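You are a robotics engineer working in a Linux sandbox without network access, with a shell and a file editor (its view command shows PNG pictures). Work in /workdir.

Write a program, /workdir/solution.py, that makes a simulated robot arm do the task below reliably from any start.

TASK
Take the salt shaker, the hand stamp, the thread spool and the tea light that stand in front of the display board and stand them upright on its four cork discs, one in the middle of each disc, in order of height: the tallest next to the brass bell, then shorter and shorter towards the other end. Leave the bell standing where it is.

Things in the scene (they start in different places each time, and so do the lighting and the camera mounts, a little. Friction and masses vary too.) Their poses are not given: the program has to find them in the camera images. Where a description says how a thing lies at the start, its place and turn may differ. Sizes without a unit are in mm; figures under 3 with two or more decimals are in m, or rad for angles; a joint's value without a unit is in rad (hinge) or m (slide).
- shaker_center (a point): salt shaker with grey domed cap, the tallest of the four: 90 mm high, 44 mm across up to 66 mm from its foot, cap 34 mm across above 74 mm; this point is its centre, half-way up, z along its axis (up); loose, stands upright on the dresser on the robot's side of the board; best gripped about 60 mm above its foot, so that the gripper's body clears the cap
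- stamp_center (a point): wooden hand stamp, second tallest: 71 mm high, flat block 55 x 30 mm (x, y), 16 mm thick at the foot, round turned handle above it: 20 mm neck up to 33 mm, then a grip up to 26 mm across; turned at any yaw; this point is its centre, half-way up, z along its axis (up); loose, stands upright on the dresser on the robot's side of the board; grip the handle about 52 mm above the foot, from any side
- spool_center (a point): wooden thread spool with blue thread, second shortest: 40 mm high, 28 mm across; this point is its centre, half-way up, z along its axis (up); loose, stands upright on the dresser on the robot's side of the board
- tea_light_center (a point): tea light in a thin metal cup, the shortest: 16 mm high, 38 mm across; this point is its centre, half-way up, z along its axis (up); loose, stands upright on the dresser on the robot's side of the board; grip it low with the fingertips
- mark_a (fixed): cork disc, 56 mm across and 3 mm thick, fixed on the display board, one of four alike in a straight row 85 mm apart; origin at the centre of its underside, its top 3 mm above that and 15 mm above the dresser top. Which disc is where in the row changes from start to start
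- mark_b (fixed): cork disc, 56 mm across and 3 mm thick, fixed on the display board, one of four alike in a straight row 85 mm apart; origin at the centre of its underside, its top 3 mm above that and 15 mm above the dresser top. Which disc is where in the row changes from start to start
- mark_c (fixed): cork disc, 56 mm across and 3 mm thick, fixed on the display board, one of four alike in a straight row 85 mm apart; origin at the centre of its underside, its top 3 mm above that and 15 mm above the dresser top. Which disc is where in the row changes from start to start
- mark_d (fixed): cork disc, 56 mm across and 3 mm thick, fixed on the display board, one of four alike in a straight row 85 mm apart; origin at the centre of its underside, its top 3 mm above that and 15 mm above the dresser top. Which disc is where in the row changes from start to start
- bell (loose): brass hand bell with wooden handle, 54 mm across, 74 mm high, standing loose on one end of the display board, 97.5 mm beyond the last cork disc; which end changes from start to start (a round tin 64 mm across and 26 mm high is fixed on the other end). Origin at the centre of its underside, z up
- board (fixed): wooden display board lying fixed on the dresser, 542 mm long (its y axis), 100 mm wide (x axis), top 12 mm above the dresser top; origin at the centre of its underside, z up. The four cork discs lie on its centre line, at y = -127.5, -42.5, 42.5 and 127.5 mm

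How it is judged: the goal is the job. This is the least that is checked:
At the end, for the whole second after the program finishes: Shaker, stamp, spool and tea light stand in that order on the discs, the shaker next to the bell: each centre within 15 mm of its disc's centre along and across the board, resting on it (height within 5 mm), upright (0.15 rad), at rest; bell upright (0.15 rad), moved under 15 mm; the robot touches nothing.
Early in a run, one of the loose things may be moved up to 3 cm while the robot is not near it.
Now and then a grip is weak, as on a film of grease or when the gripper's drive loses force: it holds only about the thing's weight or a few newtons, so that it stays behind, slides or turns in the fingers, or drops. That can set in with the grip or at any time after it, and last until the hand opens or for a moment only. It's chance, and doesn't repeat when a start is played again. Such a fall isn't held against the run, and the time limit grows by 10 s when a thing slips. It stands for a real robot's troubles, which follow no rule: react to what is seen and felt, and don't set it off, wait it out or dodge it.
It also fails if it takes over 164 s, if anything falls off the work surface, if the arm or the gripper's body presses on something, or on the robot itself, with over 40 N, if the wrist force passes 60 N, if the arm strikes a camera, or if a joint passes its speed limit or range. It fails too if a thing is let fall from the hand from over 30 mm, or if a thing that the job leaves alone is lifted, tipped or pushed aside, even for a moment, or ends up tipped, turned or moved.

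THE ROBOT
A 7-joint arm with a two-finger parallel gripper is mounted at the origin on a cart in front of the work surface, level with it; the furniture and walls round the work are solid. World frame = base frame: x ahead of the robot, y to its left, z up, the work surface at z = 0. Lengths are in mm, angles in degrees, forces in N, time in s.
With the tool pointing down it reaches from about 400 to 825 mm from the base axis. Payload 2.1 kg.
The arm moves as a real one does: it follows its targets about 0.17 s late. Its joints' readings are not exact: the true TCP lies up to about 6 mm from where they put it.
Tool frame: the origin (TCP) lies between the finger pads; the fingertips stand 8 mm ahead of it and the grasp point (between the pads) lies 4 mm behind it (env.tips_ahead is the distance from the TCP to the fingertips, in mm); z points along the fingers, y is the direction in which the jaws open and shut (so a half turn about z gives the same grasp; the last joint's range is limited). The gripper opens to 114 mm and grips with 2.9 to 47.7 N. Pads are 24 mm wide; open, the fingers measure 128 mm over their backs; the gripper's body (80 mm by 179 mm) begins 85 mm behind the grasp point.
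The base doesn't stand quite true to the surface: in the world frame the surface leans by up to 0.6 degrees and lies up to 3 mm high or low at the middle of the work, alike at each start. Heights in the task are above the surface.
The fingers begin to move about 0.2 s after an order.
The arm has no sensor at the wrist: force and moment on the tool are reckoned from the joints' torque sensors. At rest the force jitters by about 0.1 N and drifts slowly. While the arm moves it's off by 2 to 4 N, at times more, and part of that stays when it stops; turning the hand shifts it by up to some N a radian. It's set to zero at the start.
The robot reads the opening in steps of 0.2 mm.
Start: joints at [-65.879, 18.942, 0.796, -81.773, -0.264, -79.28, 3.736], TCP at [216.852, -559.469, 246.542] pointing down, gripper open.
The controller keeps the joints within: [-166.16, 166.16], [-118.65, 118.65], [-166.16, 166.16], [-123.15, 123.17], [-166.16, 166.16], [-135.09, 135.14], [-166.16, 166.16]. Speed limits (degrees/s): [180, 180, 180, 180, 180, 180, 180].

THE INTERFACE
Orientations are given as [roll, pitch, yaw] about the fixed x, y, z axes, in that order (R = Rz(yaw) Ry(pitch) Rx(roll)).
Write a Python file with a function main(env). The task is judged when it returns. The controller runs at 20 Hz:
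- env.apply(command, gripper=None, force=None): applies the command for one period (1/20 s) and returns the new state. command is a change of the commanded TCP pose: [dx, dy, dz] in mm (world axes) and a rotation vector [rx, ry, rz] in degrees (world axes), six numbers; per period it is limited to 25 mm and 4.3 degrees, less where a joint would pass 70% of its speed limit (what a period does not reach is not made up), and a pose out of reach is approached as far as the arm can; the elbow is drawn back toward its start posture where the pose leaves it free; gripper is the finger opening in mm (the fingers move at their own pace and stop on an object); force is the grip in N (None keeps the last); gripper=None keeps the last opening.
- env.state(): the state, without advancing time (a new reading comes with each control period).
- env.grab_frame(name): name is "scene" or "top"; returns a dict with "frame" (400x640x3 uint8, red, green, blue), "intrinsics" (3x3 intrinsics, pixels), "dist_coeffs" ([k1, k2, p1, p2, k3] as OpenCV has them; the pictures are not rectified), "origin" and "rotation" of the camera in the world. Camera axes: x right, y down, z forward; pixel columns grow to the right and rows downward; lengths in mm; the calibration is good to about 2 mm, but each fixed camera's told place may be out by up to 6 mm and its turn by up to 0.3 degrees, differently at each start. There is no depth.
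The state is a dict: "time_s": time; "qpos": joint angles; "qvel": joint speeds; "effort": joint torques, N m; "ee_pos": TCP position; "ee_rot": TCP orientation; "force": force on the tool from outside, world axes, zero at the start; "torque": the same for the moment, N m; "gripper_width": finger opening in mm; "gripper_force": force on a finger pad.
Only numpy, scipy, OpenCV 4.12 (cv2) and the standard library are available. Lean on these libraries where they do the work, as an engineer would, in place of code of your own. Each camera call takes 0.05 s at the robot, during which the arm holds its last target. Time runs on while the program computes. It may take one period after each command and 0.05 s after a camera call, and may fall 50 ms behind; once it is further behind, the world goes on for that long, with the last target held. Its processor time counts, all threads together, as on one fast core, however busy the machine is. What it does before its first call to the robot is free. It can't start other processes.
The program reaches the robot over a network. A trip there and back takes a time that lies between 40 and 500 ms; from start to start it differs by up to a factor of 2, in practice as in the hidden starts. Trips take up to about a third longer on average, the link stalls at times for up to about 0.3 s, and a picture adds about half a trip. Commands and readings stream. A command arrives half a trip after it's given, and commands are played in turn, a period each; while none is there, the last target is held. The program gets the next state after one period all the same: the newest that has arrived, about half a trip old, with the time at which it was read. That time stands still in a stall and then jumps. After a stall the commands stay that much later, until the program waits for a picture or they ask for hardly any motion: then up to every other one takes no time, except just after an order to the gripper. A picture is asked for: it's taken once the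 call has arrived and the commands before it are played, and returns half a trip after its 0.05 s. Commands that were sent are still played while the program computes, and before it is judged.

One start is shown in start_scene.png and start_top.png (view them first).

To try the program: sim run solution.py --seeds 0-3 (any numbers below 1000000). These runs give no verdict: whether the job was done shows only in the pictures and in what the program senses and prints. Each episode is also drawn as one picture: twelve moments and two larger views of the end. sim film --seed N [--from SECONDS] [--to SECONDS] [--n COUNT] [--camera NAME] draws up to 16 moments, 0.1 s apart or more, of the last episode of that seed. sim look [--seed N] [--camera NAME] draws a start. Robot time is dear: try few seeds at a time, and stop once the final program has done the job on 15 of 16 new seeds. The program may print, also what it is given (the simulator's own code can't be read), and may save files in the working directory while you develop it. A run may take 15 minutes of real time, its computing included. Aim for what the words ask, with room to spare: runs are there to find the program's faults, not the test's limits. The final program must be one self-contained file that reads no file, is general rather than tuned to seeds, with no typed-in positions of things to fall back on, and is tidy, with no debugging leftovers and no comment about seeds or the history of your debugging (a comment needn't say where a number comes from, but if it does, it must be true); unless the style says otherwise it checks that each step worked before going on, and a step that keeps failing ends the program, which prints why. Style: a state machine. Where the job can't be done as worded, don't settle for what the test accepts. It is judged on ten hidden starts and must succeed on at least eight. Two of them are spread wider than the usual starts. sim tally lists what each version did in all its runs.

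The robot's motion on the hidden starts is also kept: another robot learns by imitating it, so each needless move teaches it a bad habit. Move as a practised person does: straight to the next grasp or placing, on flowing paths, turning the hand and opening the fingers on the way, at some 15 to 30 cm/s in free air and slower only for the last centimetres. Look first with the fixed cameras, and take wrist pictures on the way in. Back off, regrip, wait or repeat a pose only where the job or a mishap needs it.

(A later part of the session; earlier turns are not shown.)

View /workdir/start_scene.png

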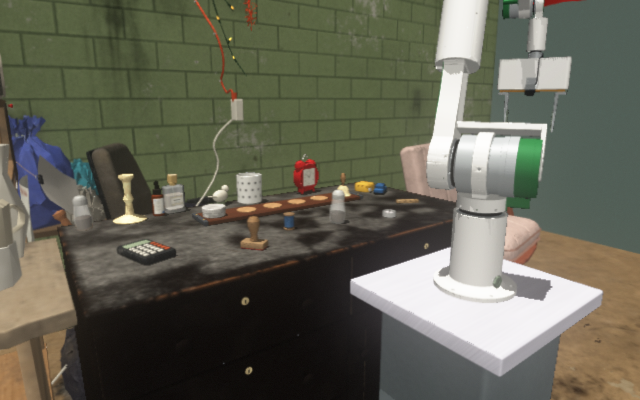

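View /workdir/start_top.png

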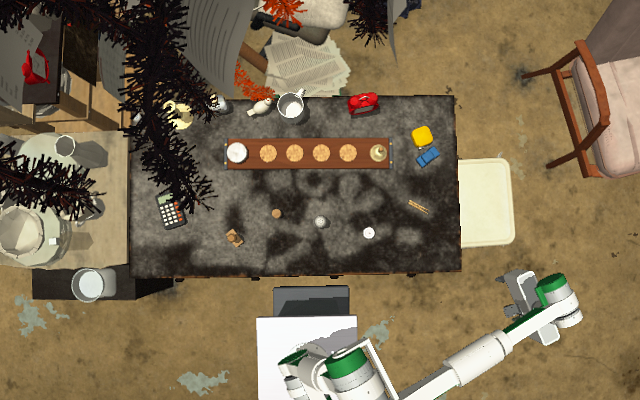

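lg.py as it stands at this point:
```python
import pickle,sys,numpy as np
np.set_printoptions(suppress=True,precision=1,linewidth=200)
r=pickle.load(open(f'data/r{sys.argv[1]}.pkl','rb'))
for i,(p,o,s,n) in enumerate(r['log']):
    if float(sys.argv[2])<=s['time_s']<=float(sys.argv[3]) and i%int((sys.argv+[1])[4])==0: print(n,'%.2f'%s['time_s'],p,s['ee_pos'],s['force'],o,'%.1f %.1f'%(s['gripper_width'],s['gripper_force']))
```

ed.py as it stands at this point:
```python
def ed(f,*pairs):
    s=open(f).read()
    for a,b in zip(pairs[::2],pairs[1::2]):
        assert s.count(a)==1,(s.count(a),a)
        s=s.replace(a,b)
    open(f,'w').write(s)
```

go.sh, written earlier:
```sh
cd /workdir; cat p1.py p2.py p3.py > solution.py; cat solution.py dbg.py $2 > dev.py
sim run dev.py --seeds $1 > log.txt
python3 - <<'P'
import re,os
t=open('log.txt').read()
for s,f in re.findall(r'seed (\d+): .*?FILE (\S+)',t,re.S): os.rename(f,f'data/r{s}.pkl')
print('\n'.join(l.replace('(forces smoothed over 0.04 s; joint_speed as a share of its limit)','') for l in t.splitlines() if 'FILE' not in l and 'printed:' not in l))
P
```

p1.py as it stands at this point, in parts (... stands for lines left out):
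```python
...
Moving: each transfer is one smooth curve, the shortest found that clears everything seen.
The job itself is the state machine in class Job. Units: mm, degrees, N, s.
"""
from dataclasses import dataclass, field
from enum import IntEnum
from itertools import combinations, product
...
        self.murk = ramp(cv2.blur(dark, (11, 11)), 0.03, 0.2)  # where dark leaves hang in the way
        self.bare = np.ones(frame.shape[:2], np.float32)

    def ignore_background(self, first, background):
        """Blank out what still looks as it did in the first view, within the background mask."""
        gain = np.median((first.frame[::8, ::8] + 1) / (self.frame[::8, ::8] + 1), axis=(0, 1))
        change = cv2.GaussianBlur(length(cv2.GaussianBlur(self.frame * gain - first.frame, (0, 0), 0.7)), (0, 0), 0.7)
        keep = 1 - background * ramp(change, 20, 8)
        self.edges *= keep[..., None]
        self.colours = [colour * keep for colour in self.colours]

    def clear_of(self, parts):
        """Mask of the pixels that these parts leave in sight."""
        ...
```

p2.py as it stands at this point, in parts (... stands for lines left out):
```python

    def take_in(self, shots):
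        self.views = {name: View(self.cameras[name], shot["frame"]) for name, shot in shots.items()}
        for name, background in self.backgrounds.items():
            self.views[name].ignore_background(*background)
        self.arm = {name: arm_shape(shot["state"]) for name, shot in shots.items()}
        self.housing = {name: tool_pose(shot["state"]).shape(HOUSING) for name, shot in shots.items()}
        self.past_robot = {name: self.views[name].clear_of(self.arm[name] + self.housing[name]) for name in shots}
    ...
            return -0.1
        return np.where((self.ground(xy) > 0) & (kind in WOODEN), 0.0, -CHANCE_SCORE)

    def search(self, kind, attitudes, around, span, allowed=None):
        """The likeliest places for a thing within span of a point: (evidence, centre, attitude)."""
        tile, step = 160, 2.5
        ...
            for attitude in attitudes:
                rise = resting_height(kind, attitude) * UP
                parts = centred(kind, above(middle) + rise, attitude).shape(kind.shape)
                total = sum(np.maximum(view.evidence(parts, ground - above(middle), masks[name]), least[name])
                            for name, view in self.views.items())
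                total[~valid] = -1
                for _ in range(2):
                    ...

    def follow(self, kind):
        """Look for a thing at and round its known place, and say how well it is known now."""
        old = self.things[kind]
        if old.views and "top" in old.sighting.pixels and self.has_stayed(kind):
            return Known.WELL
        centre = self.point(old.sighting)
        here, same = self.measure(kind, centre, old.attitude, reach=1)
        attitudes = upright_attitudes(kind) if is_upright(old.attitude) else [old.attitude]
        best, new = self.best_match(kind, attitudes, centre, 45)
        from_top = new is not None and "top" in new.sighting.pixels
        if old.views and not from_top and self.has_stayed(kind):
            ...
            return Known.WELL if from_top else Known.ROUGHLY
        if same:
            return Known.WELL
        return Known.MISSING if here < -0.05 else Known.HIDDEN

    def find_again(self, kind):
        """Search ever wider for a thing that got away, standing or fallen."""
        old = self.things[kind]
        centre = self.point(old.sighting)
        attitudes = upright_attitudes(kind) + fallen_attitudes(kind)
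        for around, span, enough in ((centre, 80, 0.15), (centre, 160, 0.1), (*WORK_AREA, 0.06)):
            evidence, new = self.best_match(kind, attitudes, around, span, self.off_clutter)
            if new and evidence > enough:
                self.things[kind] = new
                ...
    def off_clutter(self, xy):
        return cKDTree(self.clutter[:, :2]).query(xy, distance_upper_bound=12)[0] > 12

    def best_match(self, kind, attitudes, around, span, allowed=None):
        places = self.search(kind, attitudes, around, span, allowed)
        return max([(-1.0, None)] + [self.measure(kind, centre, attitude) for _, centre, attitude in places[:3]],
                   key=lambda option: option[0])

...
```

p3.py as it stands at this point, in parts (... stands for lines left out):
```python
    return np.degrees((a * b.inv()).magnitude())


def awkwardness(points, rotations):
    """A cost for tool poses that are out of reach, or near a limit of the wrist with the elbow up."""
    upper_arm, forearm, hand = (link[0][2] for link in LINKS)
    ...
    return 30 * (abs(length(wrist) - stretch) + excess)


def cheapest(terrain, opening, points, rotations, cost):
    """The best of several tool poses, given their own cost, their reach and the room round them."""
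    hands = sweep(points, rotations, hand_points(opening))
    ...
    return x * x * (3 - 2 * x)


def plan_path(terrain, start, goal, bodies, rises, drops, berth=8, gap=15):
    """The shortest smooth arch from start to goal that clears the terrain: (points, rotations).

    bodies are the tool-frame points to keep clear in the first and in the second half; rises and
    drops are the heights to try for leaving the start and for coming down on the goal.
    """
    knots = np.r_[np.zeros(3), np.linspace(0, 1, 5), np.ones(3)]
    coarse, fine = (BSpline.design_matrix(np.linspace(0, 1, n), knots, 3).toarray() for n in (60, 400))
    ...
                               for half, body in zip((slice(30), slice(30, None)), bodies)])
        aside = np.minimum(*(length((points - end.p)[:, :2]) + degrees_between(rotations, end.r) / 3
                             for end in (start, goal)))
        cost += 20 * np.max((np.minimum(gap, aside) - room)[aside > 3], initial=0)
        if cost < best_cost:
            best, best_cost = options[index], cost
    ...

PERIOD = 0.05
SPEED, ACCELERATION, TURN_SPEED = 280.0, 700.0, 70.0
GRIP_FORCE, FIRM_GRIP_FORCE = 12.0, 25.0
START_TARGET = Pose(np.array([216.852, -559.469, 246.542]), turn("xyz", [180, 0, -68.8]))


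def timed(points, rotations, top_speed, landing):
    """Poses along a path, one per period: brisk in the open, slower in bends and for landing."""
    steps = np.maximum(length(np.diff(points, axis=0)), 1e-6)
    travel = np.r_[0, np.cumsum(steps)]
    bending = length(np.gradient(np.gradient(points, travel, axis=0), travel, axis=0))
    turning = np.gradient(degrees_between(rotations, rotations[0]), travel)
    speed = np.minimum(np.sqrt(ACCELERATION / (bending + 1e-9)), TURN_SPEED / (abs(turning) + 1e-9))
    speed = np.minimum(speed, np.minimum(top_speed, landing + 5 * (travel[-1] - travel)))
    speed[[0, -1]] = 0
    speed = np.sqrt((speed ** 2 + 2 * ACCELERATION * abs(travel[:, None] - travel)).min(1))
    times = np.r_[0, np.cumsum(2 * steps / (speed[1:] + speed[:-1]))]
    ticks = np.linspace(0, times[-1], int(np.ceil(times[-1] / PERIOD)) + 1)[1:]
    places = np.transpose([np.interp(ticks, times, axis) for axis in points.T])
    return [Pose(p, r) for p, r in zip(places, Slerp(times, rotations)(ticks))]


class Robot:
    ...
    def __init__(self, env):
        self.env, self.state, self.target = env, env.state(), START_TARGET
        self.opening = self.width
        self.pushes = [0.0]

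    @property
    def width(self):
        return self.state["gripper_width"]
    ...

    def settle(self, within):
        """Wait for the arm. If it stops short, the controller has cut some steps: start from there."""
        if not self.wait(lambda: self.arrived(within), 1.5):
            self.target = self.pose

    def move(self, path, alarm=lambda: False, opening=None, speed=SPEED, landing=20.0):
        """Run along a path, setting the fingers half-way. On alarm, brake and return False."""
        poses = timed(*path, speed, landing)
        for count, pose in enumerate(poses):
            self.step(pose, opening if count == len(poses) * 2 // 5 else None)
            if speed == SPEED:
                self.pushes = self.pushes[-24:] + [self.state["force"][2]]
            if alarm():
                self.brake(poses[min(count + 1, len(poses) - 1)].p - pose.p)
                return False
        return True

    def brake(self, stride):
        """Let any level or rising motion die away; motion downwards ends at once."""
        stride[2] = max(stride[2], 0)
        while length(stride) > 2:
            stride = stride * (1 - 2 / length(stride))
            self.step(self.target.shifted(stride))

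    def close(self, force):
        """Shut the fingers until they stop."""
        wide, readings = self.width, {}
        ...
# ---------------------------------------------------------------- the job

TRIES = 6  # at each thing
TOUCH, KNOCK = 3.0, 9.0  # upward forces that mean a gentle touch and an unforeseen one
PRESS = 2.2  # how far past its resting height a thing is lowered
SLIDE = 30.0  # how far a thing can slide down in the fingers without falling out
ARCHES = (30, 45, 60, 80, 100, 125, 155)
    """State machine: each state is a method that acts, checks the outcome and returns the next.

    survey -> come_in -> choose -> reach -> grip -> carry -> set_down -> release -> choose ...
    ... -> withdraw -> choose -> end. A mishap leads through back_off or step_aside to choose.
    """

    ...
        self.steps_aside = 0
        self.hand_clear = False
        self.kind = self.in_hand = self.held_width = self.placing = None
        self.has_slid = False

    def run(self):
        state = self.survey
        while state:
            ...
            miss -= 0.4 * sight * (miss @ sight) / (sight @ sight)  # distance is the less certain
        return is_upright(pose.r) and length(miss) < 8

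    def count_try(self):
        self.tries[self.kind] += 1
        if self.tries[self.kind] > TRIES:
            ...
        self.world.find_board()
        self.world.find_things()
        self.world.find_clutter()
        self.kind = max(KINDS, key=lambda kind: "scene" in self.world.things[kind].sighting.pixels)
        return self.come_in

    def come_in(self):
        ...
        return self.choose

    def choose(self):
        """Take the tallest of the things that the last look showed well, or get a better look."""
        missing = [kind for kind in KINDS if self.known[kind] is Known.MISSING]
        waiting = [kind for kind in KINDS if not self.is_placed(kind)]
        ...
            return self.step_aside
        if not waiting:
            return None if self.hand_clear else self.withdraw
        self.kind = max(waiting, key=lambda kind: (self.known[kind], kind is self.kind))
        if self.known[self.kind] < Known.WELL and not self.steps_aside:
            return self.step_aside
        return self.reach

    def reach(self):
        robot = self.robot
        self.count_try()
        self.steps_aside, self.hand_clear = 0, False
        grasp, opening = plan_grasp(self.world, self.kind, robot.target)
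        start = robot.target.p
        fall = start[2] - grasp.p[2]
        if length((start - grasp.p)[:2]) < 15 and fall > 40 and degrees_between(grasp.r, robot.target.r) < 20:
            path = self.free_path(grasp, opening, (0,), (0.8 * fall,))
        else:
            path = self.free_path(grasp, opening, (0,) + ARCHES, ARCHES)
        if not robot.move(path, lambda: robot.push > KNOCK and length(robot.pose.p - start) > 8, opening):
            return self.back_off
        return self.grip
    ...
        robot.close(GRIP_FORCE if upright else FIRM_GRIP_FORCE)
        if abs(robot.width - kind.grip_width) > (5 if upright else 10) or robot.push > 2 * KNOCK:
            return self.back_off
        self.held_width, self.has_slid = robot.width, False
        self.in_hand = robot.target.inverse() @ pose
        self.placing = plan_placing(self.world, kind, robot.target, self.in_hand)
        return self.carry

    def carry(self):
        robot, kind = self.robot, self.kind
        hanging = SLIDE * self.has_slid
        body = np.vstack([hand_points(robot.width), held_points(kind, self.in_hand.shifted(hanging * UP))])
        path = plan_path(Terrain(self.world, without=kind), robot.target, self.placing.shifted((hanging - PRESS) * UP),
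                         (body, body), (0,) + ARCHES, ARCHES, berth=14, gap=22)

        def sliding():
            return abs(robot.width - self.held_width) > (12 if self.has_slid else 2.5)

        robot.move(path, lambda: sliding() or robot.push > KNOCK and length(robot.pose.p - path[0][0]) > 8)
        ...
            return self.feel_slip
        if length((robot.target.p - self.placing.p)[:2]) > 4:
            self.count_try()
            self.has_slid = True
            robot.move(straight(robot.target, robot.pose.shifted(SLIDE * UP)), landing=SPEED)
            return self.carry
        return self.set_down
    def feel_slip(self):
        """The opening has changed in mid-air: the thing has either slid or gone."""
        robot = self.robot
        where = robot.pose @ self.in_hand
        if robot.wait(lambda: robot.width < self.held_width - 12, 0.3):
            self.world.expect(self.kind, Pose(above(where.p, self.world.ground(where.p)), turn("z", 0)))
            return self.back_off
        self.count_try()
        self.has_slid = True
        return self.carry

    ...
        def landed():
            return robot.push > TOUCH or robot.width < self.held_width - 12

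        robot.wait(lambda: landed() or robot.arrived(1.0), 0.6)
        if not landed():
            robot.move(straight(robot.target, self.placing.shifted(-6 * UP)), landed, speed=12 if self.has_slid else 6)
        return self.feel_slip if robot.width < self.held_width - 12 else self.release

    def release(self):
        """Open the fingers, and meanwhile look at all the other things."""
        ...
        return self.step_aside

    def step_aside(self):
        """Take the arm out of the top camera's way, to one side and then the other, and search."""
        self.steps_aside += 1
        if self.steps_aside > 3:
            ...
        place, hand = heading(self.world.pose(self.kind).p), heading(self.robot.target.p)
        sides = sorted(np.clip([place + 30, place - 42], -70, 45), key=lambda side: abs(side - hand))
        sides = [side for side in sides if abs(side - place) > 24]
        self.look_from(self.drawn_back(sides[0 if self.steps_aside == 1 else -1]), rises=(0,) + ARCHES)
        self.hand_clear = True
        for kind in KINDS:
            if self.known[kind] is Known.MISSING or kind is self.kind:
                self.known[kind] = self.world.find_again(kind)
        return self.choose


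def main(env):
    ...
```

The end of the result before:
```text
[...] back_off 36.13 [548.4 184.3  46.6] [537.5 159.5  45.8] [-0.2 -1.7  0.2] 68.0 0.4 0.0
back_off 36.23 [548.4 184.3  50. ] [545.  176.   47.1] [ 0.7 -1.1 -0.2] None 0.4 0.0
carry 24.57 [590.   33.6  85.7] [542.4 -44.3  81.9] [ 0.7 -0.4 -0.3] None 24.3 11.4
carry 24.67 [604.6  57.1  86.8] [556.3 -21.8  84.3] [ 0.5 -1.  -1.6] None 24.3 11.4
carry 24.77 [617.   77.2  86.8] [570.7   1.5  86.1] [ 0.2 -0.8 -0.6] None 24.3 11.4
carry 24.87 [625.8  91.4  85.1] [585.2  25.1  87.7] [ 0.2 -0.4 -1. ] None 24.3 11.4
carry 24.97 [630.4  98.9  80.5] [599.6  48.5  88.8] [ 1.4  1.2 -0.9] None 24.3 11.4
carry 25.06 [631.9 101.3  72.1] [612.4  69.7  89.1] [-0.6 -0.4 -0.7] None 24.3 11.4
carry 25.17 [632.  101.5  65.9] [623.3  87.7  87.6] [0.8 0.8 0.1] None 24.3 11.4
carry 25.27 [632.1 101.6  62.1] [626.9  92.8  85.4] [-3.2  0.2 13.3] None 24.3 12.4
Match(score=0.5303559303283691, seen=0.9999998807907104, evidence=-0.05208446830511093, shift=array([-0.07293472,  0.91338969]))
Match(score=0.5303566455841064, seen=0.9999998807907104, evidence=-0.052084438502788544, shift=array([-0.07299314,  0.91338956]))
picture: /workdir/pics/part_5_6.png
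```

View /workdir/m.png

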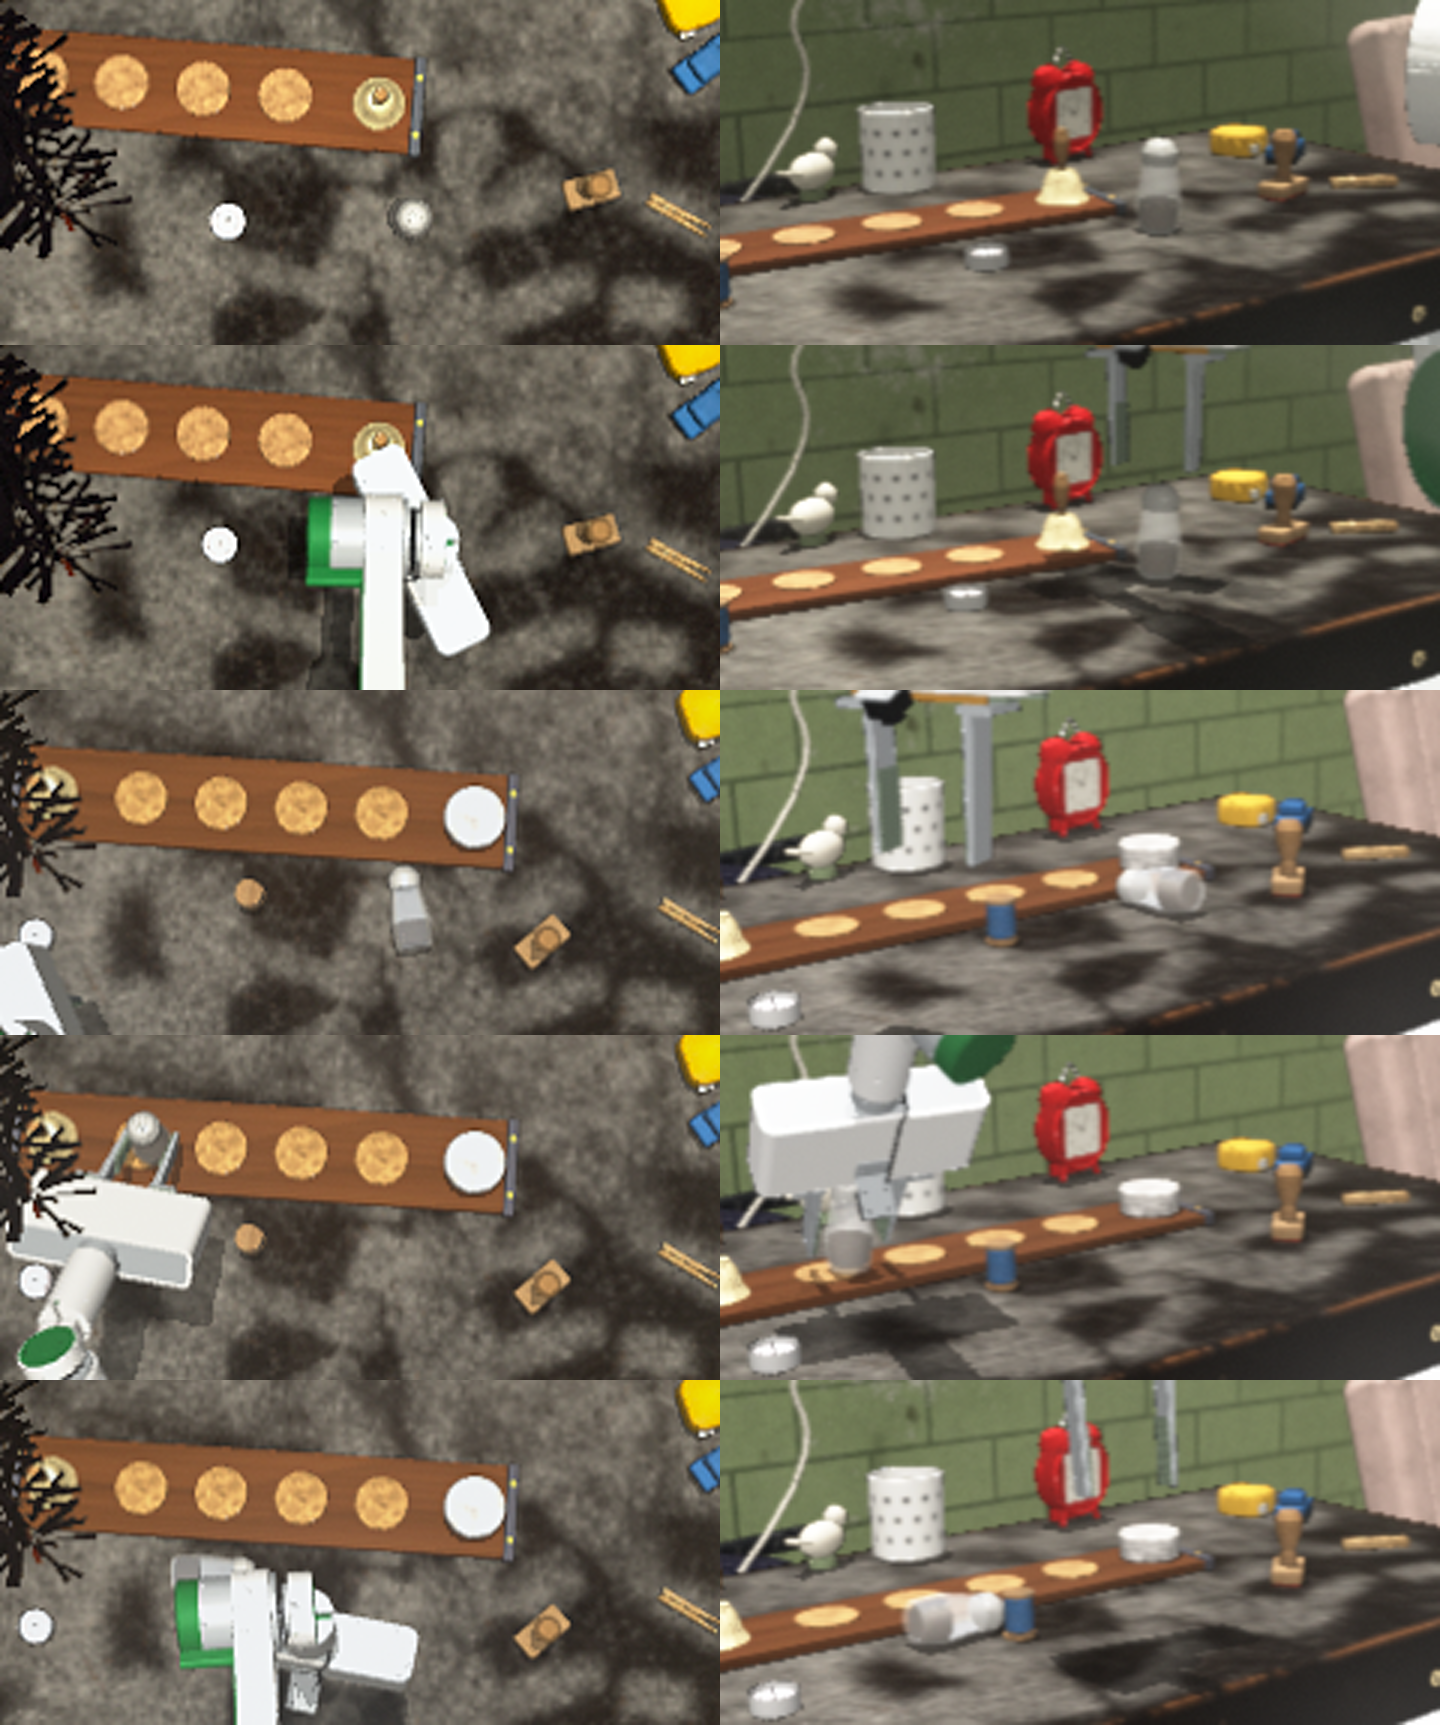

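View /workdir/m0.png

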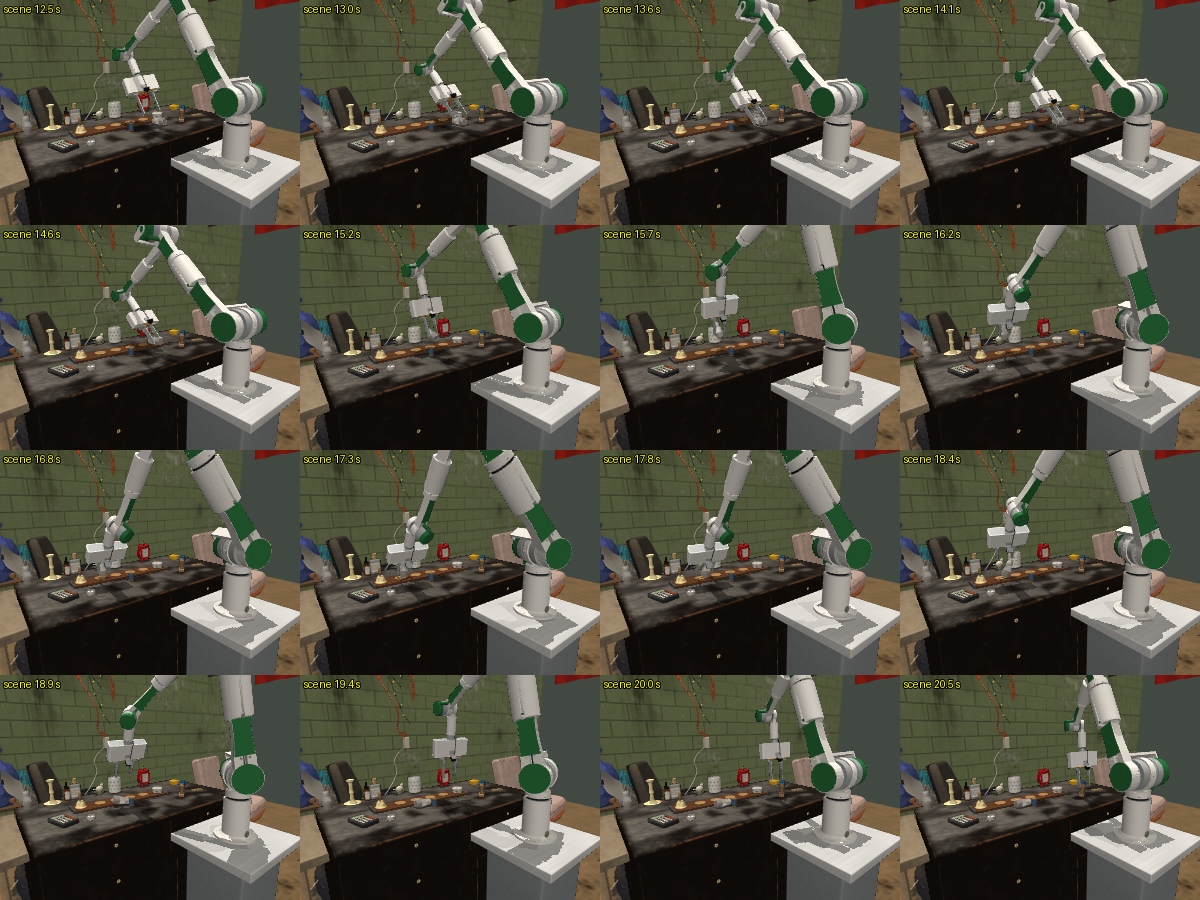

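```bash
cd /workdir; python3 lg.py 8 23.3 24.6 2; python3 - <<'E'
from ed import ed
ed('p1.py','''    def ignore_background(self, first, background):
        """Blank out what still looks as it did in the first view, within the background mask."""''','''    def changes(self, first, background):
        """This view, with whatever background still looks as in the first view blanked out."""''',
"""        self.edges *= keep[..., None]
        self.colours = [colour * keep for colour in self.colours]
""","""        view = copy(self)
        view.edges, view.colours = self.edges * keep[..., None], [colour * keep for colour in self.colours]
        return view
""","from dataclasses","from copy import copy\nfrom dataclasses")
ed('p2.py',"        for name, background in self.backgrounds.items():\n            self.views[name].ignore_background(*background)\n","",
"def search(self, kind, attitudes, around, span, allowed=None):","def search(self, kind, attitudes, around, span, allowed=None, views=None):",
"""least[name])
                            for name, view in self.views.items())""","""least[name])
                            for name, view in (views or self.views).items())""",
"""    def best_match(self, kind, attitudes, around, span, allowed=None):
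        places = self.search(kind, attitudes, around, span, allowed)
""","""    def best_match(self, kind, places):
""","self.best_match(kind, attitudes, centre, 45)","self.best_match(kind, self.search(kind, attitudes, centre, 45))",
"""        old = self.things[kind]
        centre = self.point(old.sighting)
        attitudes = upright_attitudes(kind) + fallen_attitudes(kind)
""","""        centre = self.point(self.things[kind].sighting)
        fallen = fallen_attitudes(kind)
        if kind is SPOOL:
            # Its ends look alike: take it to have tipped forwards, the way it was going.
            was = self.things[kind].attitude
            forwards = self.disc(kind) - centre if is_upright(was) else was.apply(UP)
            fallen = [attitude for attitude in fallen if attitude.apply(UP) @ forwards >= 0]
        attitudes = upright_attitudes(kind) + fallen
        changes = {name: view.changes(*self.backgrounds[name]) for name, view in self.views.items()}
""","self.best_match(kind, attitudes, around, span, self.off_clutter)","self.best_match(kind, self.search(kind, attitudes, around, span, self.off_clutter, changes))",
"((centre, 80, 0.15), (centre, 160, 0.1)","((centre, 80, 0.25), (centre, 160, 0.1)",
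"        return Known.MISSING if here < -0.05 else Known.HIDDEN","        # A grey thing in shadow can vanish from the low view, so that view alone can't miss it.\n        return Known.MISSING if here < (-0.06 if kind in WOODEN else -0.13) else Known.HIDDEN")
s=open('p3.py').read()
a=s.index("def awkwardness("); b=s.index("def cheapest(")
s=s[:a]+'''def posture(points, rotations):
    """For tool poses reached with the elbow up: the shoulder-to-wrist distance and the wrist's three angles."""
    upper_arm, forearm, hand = (link[0][2] for link in LINKS)
    wrist = points - rotations.apply(hand * UP) - SHOULDER_HEIGHT * UP
    stretch = np.clip(length(wrist), *STRETCH_RANGE)
    dip = np.arccos(wrist[:, 2] / length(wrist))
    dip += np.arccos((stretch ** 2 + forearm ** 2 - upper_arm ** 2) / (2 * stretch * forearm))
    bend = turn("ZY", np.c_[heading(wrist.T), np.degrees(dip)]).inv() * rotations * turn("z", 180)
    return length(wrist), bend.as_euler("ZYZ", degrees=True)


def awkwardness(points, rotations):
    """A cost for tool poses that are out of reach or near a limit of the wrist."""
    stretch, angles = posture(points, rotations)
    excess = abs(angles - np.clip(angles, (-120, 22, -142), (120, 122, 142))).sum(1)
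    return 30 * (abs(stretch - np.clip(stretch, *STRETCH_RANGE)) + excess)


'''+s[b:]
a=s.index("    def move(self, path"); b=s.index("    def close(")
s=s[:a]+'''    def move(self, path, alarm=lambda: False, opening=None, speed=SPEED, landing=20.0):
        """Run along a path, setting the fingers on the way. On alarm, stop and return False."""
        pose_at, periods = timed(*path, speed, landing)
        for count in range(1, periods + 1):
            self.step(pose_at(count), opening if count == 1 + periods * 2 // 5 else None)
            if speed == SPEED:
                self.pushes = self.pushes[-24:] + [self.state["force"][2]]
            if alarm():
                self.alarm_pose = self.pose
                if self.push < TOUCH:  # nothing is in the way, so there is time to brake gently
                    for later in count + np.cumsum(np.linspace(0.85, 0.15, 6)):
                        self.step(pose_at(later))
                return False
        return True

'''+s[b:]
open('p3.py','w').write(s)
ed('p3.py','''"""Poses along a path, one per period: brisk in the open, slower in bends and for landing."""''','''"""Time a path, brisk in the open, slower in bends and for landing: (pose by period, periods)."""''',
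"    turning = np.gradient(degrees_between(rotations, rotations[0]), travel)\n","    angles = np.c_[np.unwrap(posture(points, rotations)[1], period=360, axis=0), degrees_between(rotations, rotations[0])]\n    turning = abs(np.gradient(angles, travel, axis=0)).max(1)\n    turning += 0.5 * np.degrees(length(np.gradient(rotations.apply(UP), travel, axis=0)))  # tilting swings the whole arm\n",
"(abs(turning) + 1e-9)","(turning + 1e-9)",
"""    ticks = np.linspace(0, times[-1], int(np.ceil(times[-1] / PERIOD)) + 1)[1:]
    places = np.transpose([np.interp(ticks, times, axis) for axis in points.T])
    return [Pose(p, r) for p, r in zip(places, Slerp(times, rotations)(ticks))]
""","""    periods, slerp = int(np.ceil(times[-1] / PERIOD)), Slerp(times, rotations)

    def pose_at(period):
        time = min(period / periods, 1) * times[-1]
        return Pose(np.array([np.interp(time, times, axis) for axis in points.T]), slerp(time))

    return pose_at, periods
""",
"TOUCH, KNOCK = 3.0, 9.0  # upward forces that mean a gentle touch and an unforeseen one\n","",
"GRIP_FORCE, FIRM_GRIP_FORCE = 12.0, 25.0\n","GRIP_FORCE, FIRM_GRIP_FORCE = 10.0, 22.0\nTOUCH, KNOCK = 3.0, 9.0  # upward forces that mean a gentle touch and an unforeseen one\n",
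"        self.pushes = [0.0]\n","        self.pushes = [0.0]\n        self.alarm_pose = None\n",
"""        if not self.wait(lambda: self.arrived(within), 1.5):
""","""        if not self.wait(lambda: self.arrived(within) and degrees_between(self.pose.r, self.target.r) < 1.5, 1.5):
""",
"        self.has_slid = False\n\n","        self.leeway = 0.0  # how much lower than planned the held thing may be hanging\n        self.started = False  # whether the hand has gone for a thing yet\n\n",
"""        self.kind = max(KINDS, key=lambda kind: "scene" in self.world.things[kind].sighting.pixels)
""","""        # Begin with a wooden thing: the low camera can still make it out in the hand's shadow.
        self.kind = min(WOODEN, key=lambda kind: ("scene" not in self.world.things[kind].sighting.pixels,
                                                  length(self.world.pose(kind).p - self.robot.target.p)))
""",
"""        self.kind = max(waiting, key=lambda kind: (self.known[kind], kind is self.kind))
        if self.known[self.kind] < Known.WELL and not self.steps_aside:
            return self.step_aside
        return self.reach
""","""        last = self.kind
        self.kind = max(waiting, key=lambda kind: (self.is_on_board(kind), self.is_ready(kind), kind is last))
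        if not self.is_ready(self.kind) and not self.steps_aside:
            return self.step_aside
        if self.kind is not last and not self.started:
            self.count_try()
            return self.come_in
        return self.reach
""",
'''"""Take the tallest of the things that the last look showed well, or get a better look."""''','''"""Go on with a stray on the board, the thing at hand or the tallest seen, or get a better look."""''',
"    def count_try(self):",'''    def is_on_board(self, kind):
        return self.world.ground(self.world.pose(kind).p) > 0

    def is_ready(self, kind):
        """Whether the last look told a thing's place well enough to grip it."""
        easy = kind in WOODEN and is_upright(self.world.pose(kind).r) and not self.is_on_board(kind)
        return self.known[kind] >= (Known.ROUGHLY if easy else Known.WELL)

    def count_try(self):''',
"        self.steps_aside, self.hand_clear = 0, False\n","        self.steps_aside, self.hand_clear, self.started = 0, False, True\n",
"""        fall = start[2] - grasp.p[2]
        if length((start - grasp.p)[:2]) < 15 and fall > 40 and degrees_between(grasp.r, robot.target.r) < 20:
            path = self.free_path(grasp, opening, (0,), (0.8 * fall,))
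        else:
            path = self.free_path(grasp, opening, (0,) + ARCHES, ARCHES)
""","""        if is_upright(self.world.pose(self.kind).r):
            path = self.free_path(grasp, opening, (0,) + ARCHES, ARCHES)
        else:
            robot.move(self.free_path(grasp.shifted(50 * UP), opening, (0,) + ARCHES, (0,) + ARCHES),
                       opening=opening, landing=SPEED)
            robot.settle(2.5)
            path = straight(robot.target, grasp)
""",
"        self.held_width, self.has_slid = robot.width, False\n","        robot.settle(5)\n        self.held_width, self.leeway = robot.width, 0.0 if upright else 12.0\n",
"""        hanging = SLIDE * self.has_slid
        body = np.vstack([hand_points(robot.width), held_points(kind, self.in_hand.shifted(hanging * UP))])
        path = plan_path(Terrain(self.world, without=kind), robot.target, self.placing.shifted((hanging - PRESS) * UP),
                         (body, body), (0,) + ARCHES, ARCHES, berth=14, gap=22)
""","""        body = np.vstack([hand_points(robot.width), held_points(kind, self.in_hand)])
        goal = self.placing.shifted((self.leeway - PRESS) * UP)
        path = plan_path(Terrain(self.world, without=kind), robot.target, goal, (body, body), (0,) + ARCHES, ARCHES,
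                         berth=14, gap=SLIDE, slope=3)
""","(12 if self.has_slid else 2.5)","(12 if self.leeway else 2.5)",
"""            self.has_slid = True
            robot.move""","""            self.leeway = SLIDE
            robot.move""","        self.has_slid = True\n","        self.leeway = SLIDE\n",
"where = robot.pose @ self.in_hand","where = robot.alarm_pose @ self.in_hand",
"""turn("z", 0)))
            return self.back_off""","""turn("z", 0)))
            return self.step_aside""",
"""        robot.wait(lambda: landed() or robot.arrived(1.0), 0.6)
        if not landed():
            robot.move(straight(robot.target, self.placing.shifted(-6 * UP)), landed, speed=12 if self.has_slid else 6)
        return self.feel_slip if robot.width < self.held_width - 12 else self.release
""","""        robot.wait(lambda: landed() or robot.arrived(1.5 if self.leeway else 1.0), 1.0)
        if not landed():
            robot.settle(2.5)
            lowest = self.placing.shifted((-10 if self.leeway else -5) * UP)
            robot.move(straight(robot.target, lowest), landed, speed=12 if self.leeway else 6)
            robot.wait(landed, 0.3)
        if robot.width < self.held_width - 12:
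            self.world.expect(self.kind, self.placing @ self.in_hand)
            return self.back_off
        return self.release
""",
"berth=8, gap=15):","berth=8, gap=15, slope=1.5):","np.minimum(gap, aside)","np.minimum(gap, slope * aside)",
"""coming down on the goal.
""","""coming down on the goal. The gap kept
    above the terrain grows from either end of the path at the given slope.
""",
"""else -1]), rises=(0,) + ARCHES)
        self.hand_clear = True
        for kind in KINDS:
            if self.known[kind] is Known.MISSING or kind is self.kind:
                self.known[kind] = self.world.find_again(kind)
        return self.choose
""","""else -1]), opening_for(self.kind.grip_width),
                       rises=(0,) if self.robot.target.p[2] > 120 else ARCHES[2:])
        self.hand_clear = True
        return self.search

    def search(self):
        \"\"\"Find what has got away; if it lies on its side, make sure that it has stopped rolling.\"\"\"
        lost = [kind for kind in KINDS if self.known[kind] is Known.MISSING or kind is self.kind]
        for _ in range(8):
            self.known |= {kind: self.world.find_again(kind) for kind in lost}
            lost = [kind for kind in lost if self.known[kind] is not Known.MISSING
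                    and not is_upright(self.world.pose(kind).r)]
            if lost:
                self.world.take_in(self.robot.pictures())
                lost = [kind for kind in lost if not self.world.has_stayed(kind)]
            if not lost:
                break
        return self.choose
""","to one side and then the other, and search.","to one side and then the other.",
"through back_off or step_aside to choose","through back_off, step_aside and search to choose")
E
cat > hook2.py <<'E'

def hook(job,cur):
    # test only: tip one thing over where it stands
    carry=Job.carry; st={}
    def tip(self):
        r=self.robot
        if 'k' not in st:
            st['rng']=np.random.default_rng(int(abs(job.world.cameras['top'].told.p[1])*1000)); st['k']=KINDS[st['rng'].choice([0,1,1,2])]
        if self.kind is not st['k'] or 'done' in st: return carry(self)
        st['done']=1; k=self.kind; home=r.target; best=None
        for _ in range(200):
            R=turn('z',st['rng'].uniform(-100,100))*home.r*turn('y',st['rng'].choice([-1,1])*(40 if k is SHAKER else 58))
            if awkwardness(home.p[None]+20*UP,Rotation.concatenate([R]))[0]==0: break
        r.move(straight(home,home.shifted(70*UP))); r.move(straight(r.target,Pose(r.target.p,R))); r.move(straight(r.target,Pose(home.p+12*UP,R))); r.settle(3)
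        print('  TIPPED',k.name,'towards',(r.target@self.in_hand).r.apply(UP))
        r.step(opening=70); r.wait(lambda:False,.8); r.move(straight(r.target,r.target.shifted(100*UP)))
        self.world.expect(k,home@self.in_hand); return self.step_aside
    tip.__name__='carry'; Job.carry=tip
E
bash go.sh 10,12,13,14,15,16 hook2.py | grep -v "look t=.*0. 0.\] *$"
```

```text
grip 23.36 [513.8 -89.5  47.7] [514.8 -89.2  48.5] [0.9 1.2 0.2] None 51.4 0.0
grip 23.47 [513.8 -89.5  47.7] [514.3 -89.3  47.7] [0.6 0.8 0.4] None 38.1 0.0
grip 23.56 [513.8 -89.5  47.7] [513.7 -89.4  47.2] [0.8 0.3 0.5] None 25.9 0.5
grip 23.66 [513.8 -89.5  47.7] [513.7 -89.6  47.1] [0.3 0.3 2.7] None 24.7 11.8
carry 23.77 [513.8 -89.5  51.2] [513.8 -89.5  46.9] [0.2 0.5 0.2] None 24.7 9.0
carry 23.87 [514.1 -89.   61.4] [513.  -89.2  46.4] [ 0.4  0.5 -0.1] None 25.5 1.4
carry 23.97 [516.4 -85.3  70.2] [512.1 -89.1  47.1] [ 0.7  0.1 -0.3] None 25.5 1.4
carry 24.07 [522.4 -75.6  75.2] [512.9 -89.3  49.9] [ 1.9  0.4 -1.5] None 25.9 1.4
carry 24.17 [532.5 -59.2  78.4] [511.3 -88.6  57.3] [ 0.1 -0.4 -1.3] None 25.9 1.4
carry 24.27 [546.2 -37.2  80.9] [513.4 -86.6  66. ] [ 0.3  0.7 -0.9] None 25.9 1.4
carry 24.36 [560.8 -13.6  82.7] [519.2 -79.7  72.1] [-1.5 -0.6 -2.2] None 24.5 11.4
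carry 24.47 [575.4  10.   84.3] [530.  -64.1  78.4] [1.  0.5 0.8] None 24.3 11.4
carry 24.57 [590.   33.6  85.7] [542.4 -44.3  81.9] [ 0.7 -0.4 -0.3] None 24.3 11.4
seed 10: ran (44.58 s, 2.83 s of it while the program computed)
  peaks : {'wrist_N': 8.37, 'joint_speed': 0.34}
      TIPPED stamp towards [ 0.6 -0.6  0.5]
    10.3 >> step_aside stamp w 70.0 [ 398.5 -266.2  150.9]
      look t=12.8 hand=ts cal[ 0.2 -0.3] sha:WELL/ts[0. 0.] sta:MISS/ts[0. 0.] spo:WELL/ts[0. 0.] tea:WELL/ts[-13.1  10.4]
    12.8 >> search stamp w 56.1 [428.8 -28.1 140.4]
      find_again stamp WELL [ 402.1 -251.1   31.9] axis [ 0.7 -0.7 -0.3] ['top', 'scene'] 0.3s
    final ts[0.4 0.3] s[-3.5  3.8] s[2.2 0.1] ts[2.4 0.9]
seed 12: ran (48.51 s, 2.86 s of it while the program computed)
  peaks : {'wrist_N': 8.25, 'joint_speed': 0.35}
      TIPPED stamp towards [0.8 0.2 0.5]
    23.8 >> step_aside stamp w 70.0 [528.4  25.2 145.9]
    26.6 >> search stamp w 56.1 [361.7 232.2 140.2]
      find_again stamp WELL [519.2  17.7  16.2] axis [ 0.9  0.5 -0. ] ['top'] 0.3s
    final t[-3.2 -0.1] s[ 2.  -3.7] s[-6.9  1. ] ts[3.4 2. ]
seed 13: ran (40.59 s, 2.77 s of it while the program computed)
  peaks : {'wrist_N': 10.17, 'joint_speed': 0.34}
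      TIPPED stamp towards [-0.5 -0.7  0.5]
    10.7 >> step_aside stamp w 70.0 [ 346.  -288.9  147.8]
      look t=13.6 hand=ts cal[ 0.2 -1.2] sha:WELL/ts[0. 0.] sta:WELL/ts[10.9 -0.7] spo:WELL/ts[0. 0.] tea:WELL/ts[ 14.5 -20.5]
    13.6 >> search stamp w 56.1 [422.8 -72.8 139.9]
      find_again stamp WELL [ 357.9 -290.1    1.1] axis [0. 0. 1.] ['top', 'scene'] 0.3s
    final ts[-1.4  1.6] s[-0.4  3. ] s[0.4 1.2] ts[2.3 2. ]
seed 14: ran (45.78 s, 3.17 s of it while the program computed)
  peaks : {'wrist_N': 7.7, 'joint_speed': 0.29}
      TIPPED stamp towards [ 0.6 -0.6  0.5]
    11.4 >> step_aside stamp w 70.0 [ 494.2 -194.1  147.2]
      look t=14.2 hand=ts cal[ 0.8 -0.5] sha:WELL/ts[0. 0.] sta:MISS/ts[0. 0.] spo:WELL/ts[0. 0.] tea:WELL/ts[-14.6   4.7]
    14.2 >> search stamp w 56.1 [424.9  64.1 140.3]
      find_again stamp WELL [ 484.3 -169.3   16.3] axis [ 0.6 -0.8 -0. ] ['top', 'scene'] 0.3s
    final ts[0.1 0.6] s[-8.3  7.2] s[-0.1  1.3] ts[1.1 2.4]
seed 15: ran (62.45 s, 3.82 s of it while the program computed)
  peaks : {'wrist_N': 9.11, 'joint_speed': 0.3}
      TIPPED stamp towards [0.8 0.3 0.5]
    24.2 >> step_aside stamp w 70.0 [403.9 254.2 150.4]
    27.0 >> search stamp w 56.1 [424.2 -72.9 139.9]
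      find_again stamp WELL [391.2 254.4  31.9] axis [ 0.9  0.3 -0.3] ['top', 'scene'] 0.3s
    32.6 >> feel_slip stamp w 0.4 [471.8 200.1  59.9]
    32.6 >> step_aside stamp w 0.4 [471.8 200.1  59.9]
    35.2 >> search stamp w 56.1 [423.8 -77.5 141. ]
      find_again stamp WELL [403.  209.2  16.5] axis [ 1. -0. -0.] ['top', 'scene'] 0.3s
    40.5 >> feel_slip stamp w 0.4 [458.7 176.4  61.9]
    40.5 >> step_aside stamp w 0.4 [458.7 176.4  61.9]
    43.1 >> search stamp w 56.1 [ 417.1 -108.7  140.5]
      find_again stamp WELL [412.3 208.4  16.5] axis [ 1. -0. -0.] ['top', 'scene'] 0.3s
    final ts[1.  1.6] ts[-0.1  2.6] s[-0.7 -0.1] ts[1.3 1.3]
seed 16: ran (43.08 s, 2.8 s of it while the program computed)
  peaks : {'wrist_N': 8.35, 'joint_speed': 0.31}
      TIPPED shaker towards [ 0.2 -0.6  0.8]
    16.5 >> step_aside shaker w 70.0 [ 405.  -206.1  157.7]
    18.7 >> search shaker w 67.9 [428.3  23.1 139.7]
      find_again shaker WELL [ 412.8 -202.    24.3] axis [ 0.2 -1.  -0.1] ['top', 'scene'] 0.2s
    final ts[-0.9  3. ] ts[1.3 1.1] s[1.5 0.3] ts[0.6 1.1]
seed 10 drawn, picture: /workdir/pics/film_51_10.png
seed 12 drawn, picture: /workdir/pics/film_51_12.png
seed 13 drawn, picture: /workdir/pics/film_51_13.png
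seed 14 drawn, picture: /workdir/pics/film_51_14.png
seed 15 drawn, picture: /workdir/pics/film_51_15.png
seed 16 drawn, picture: /workdir/pics/film_51_16.png
6 run
```

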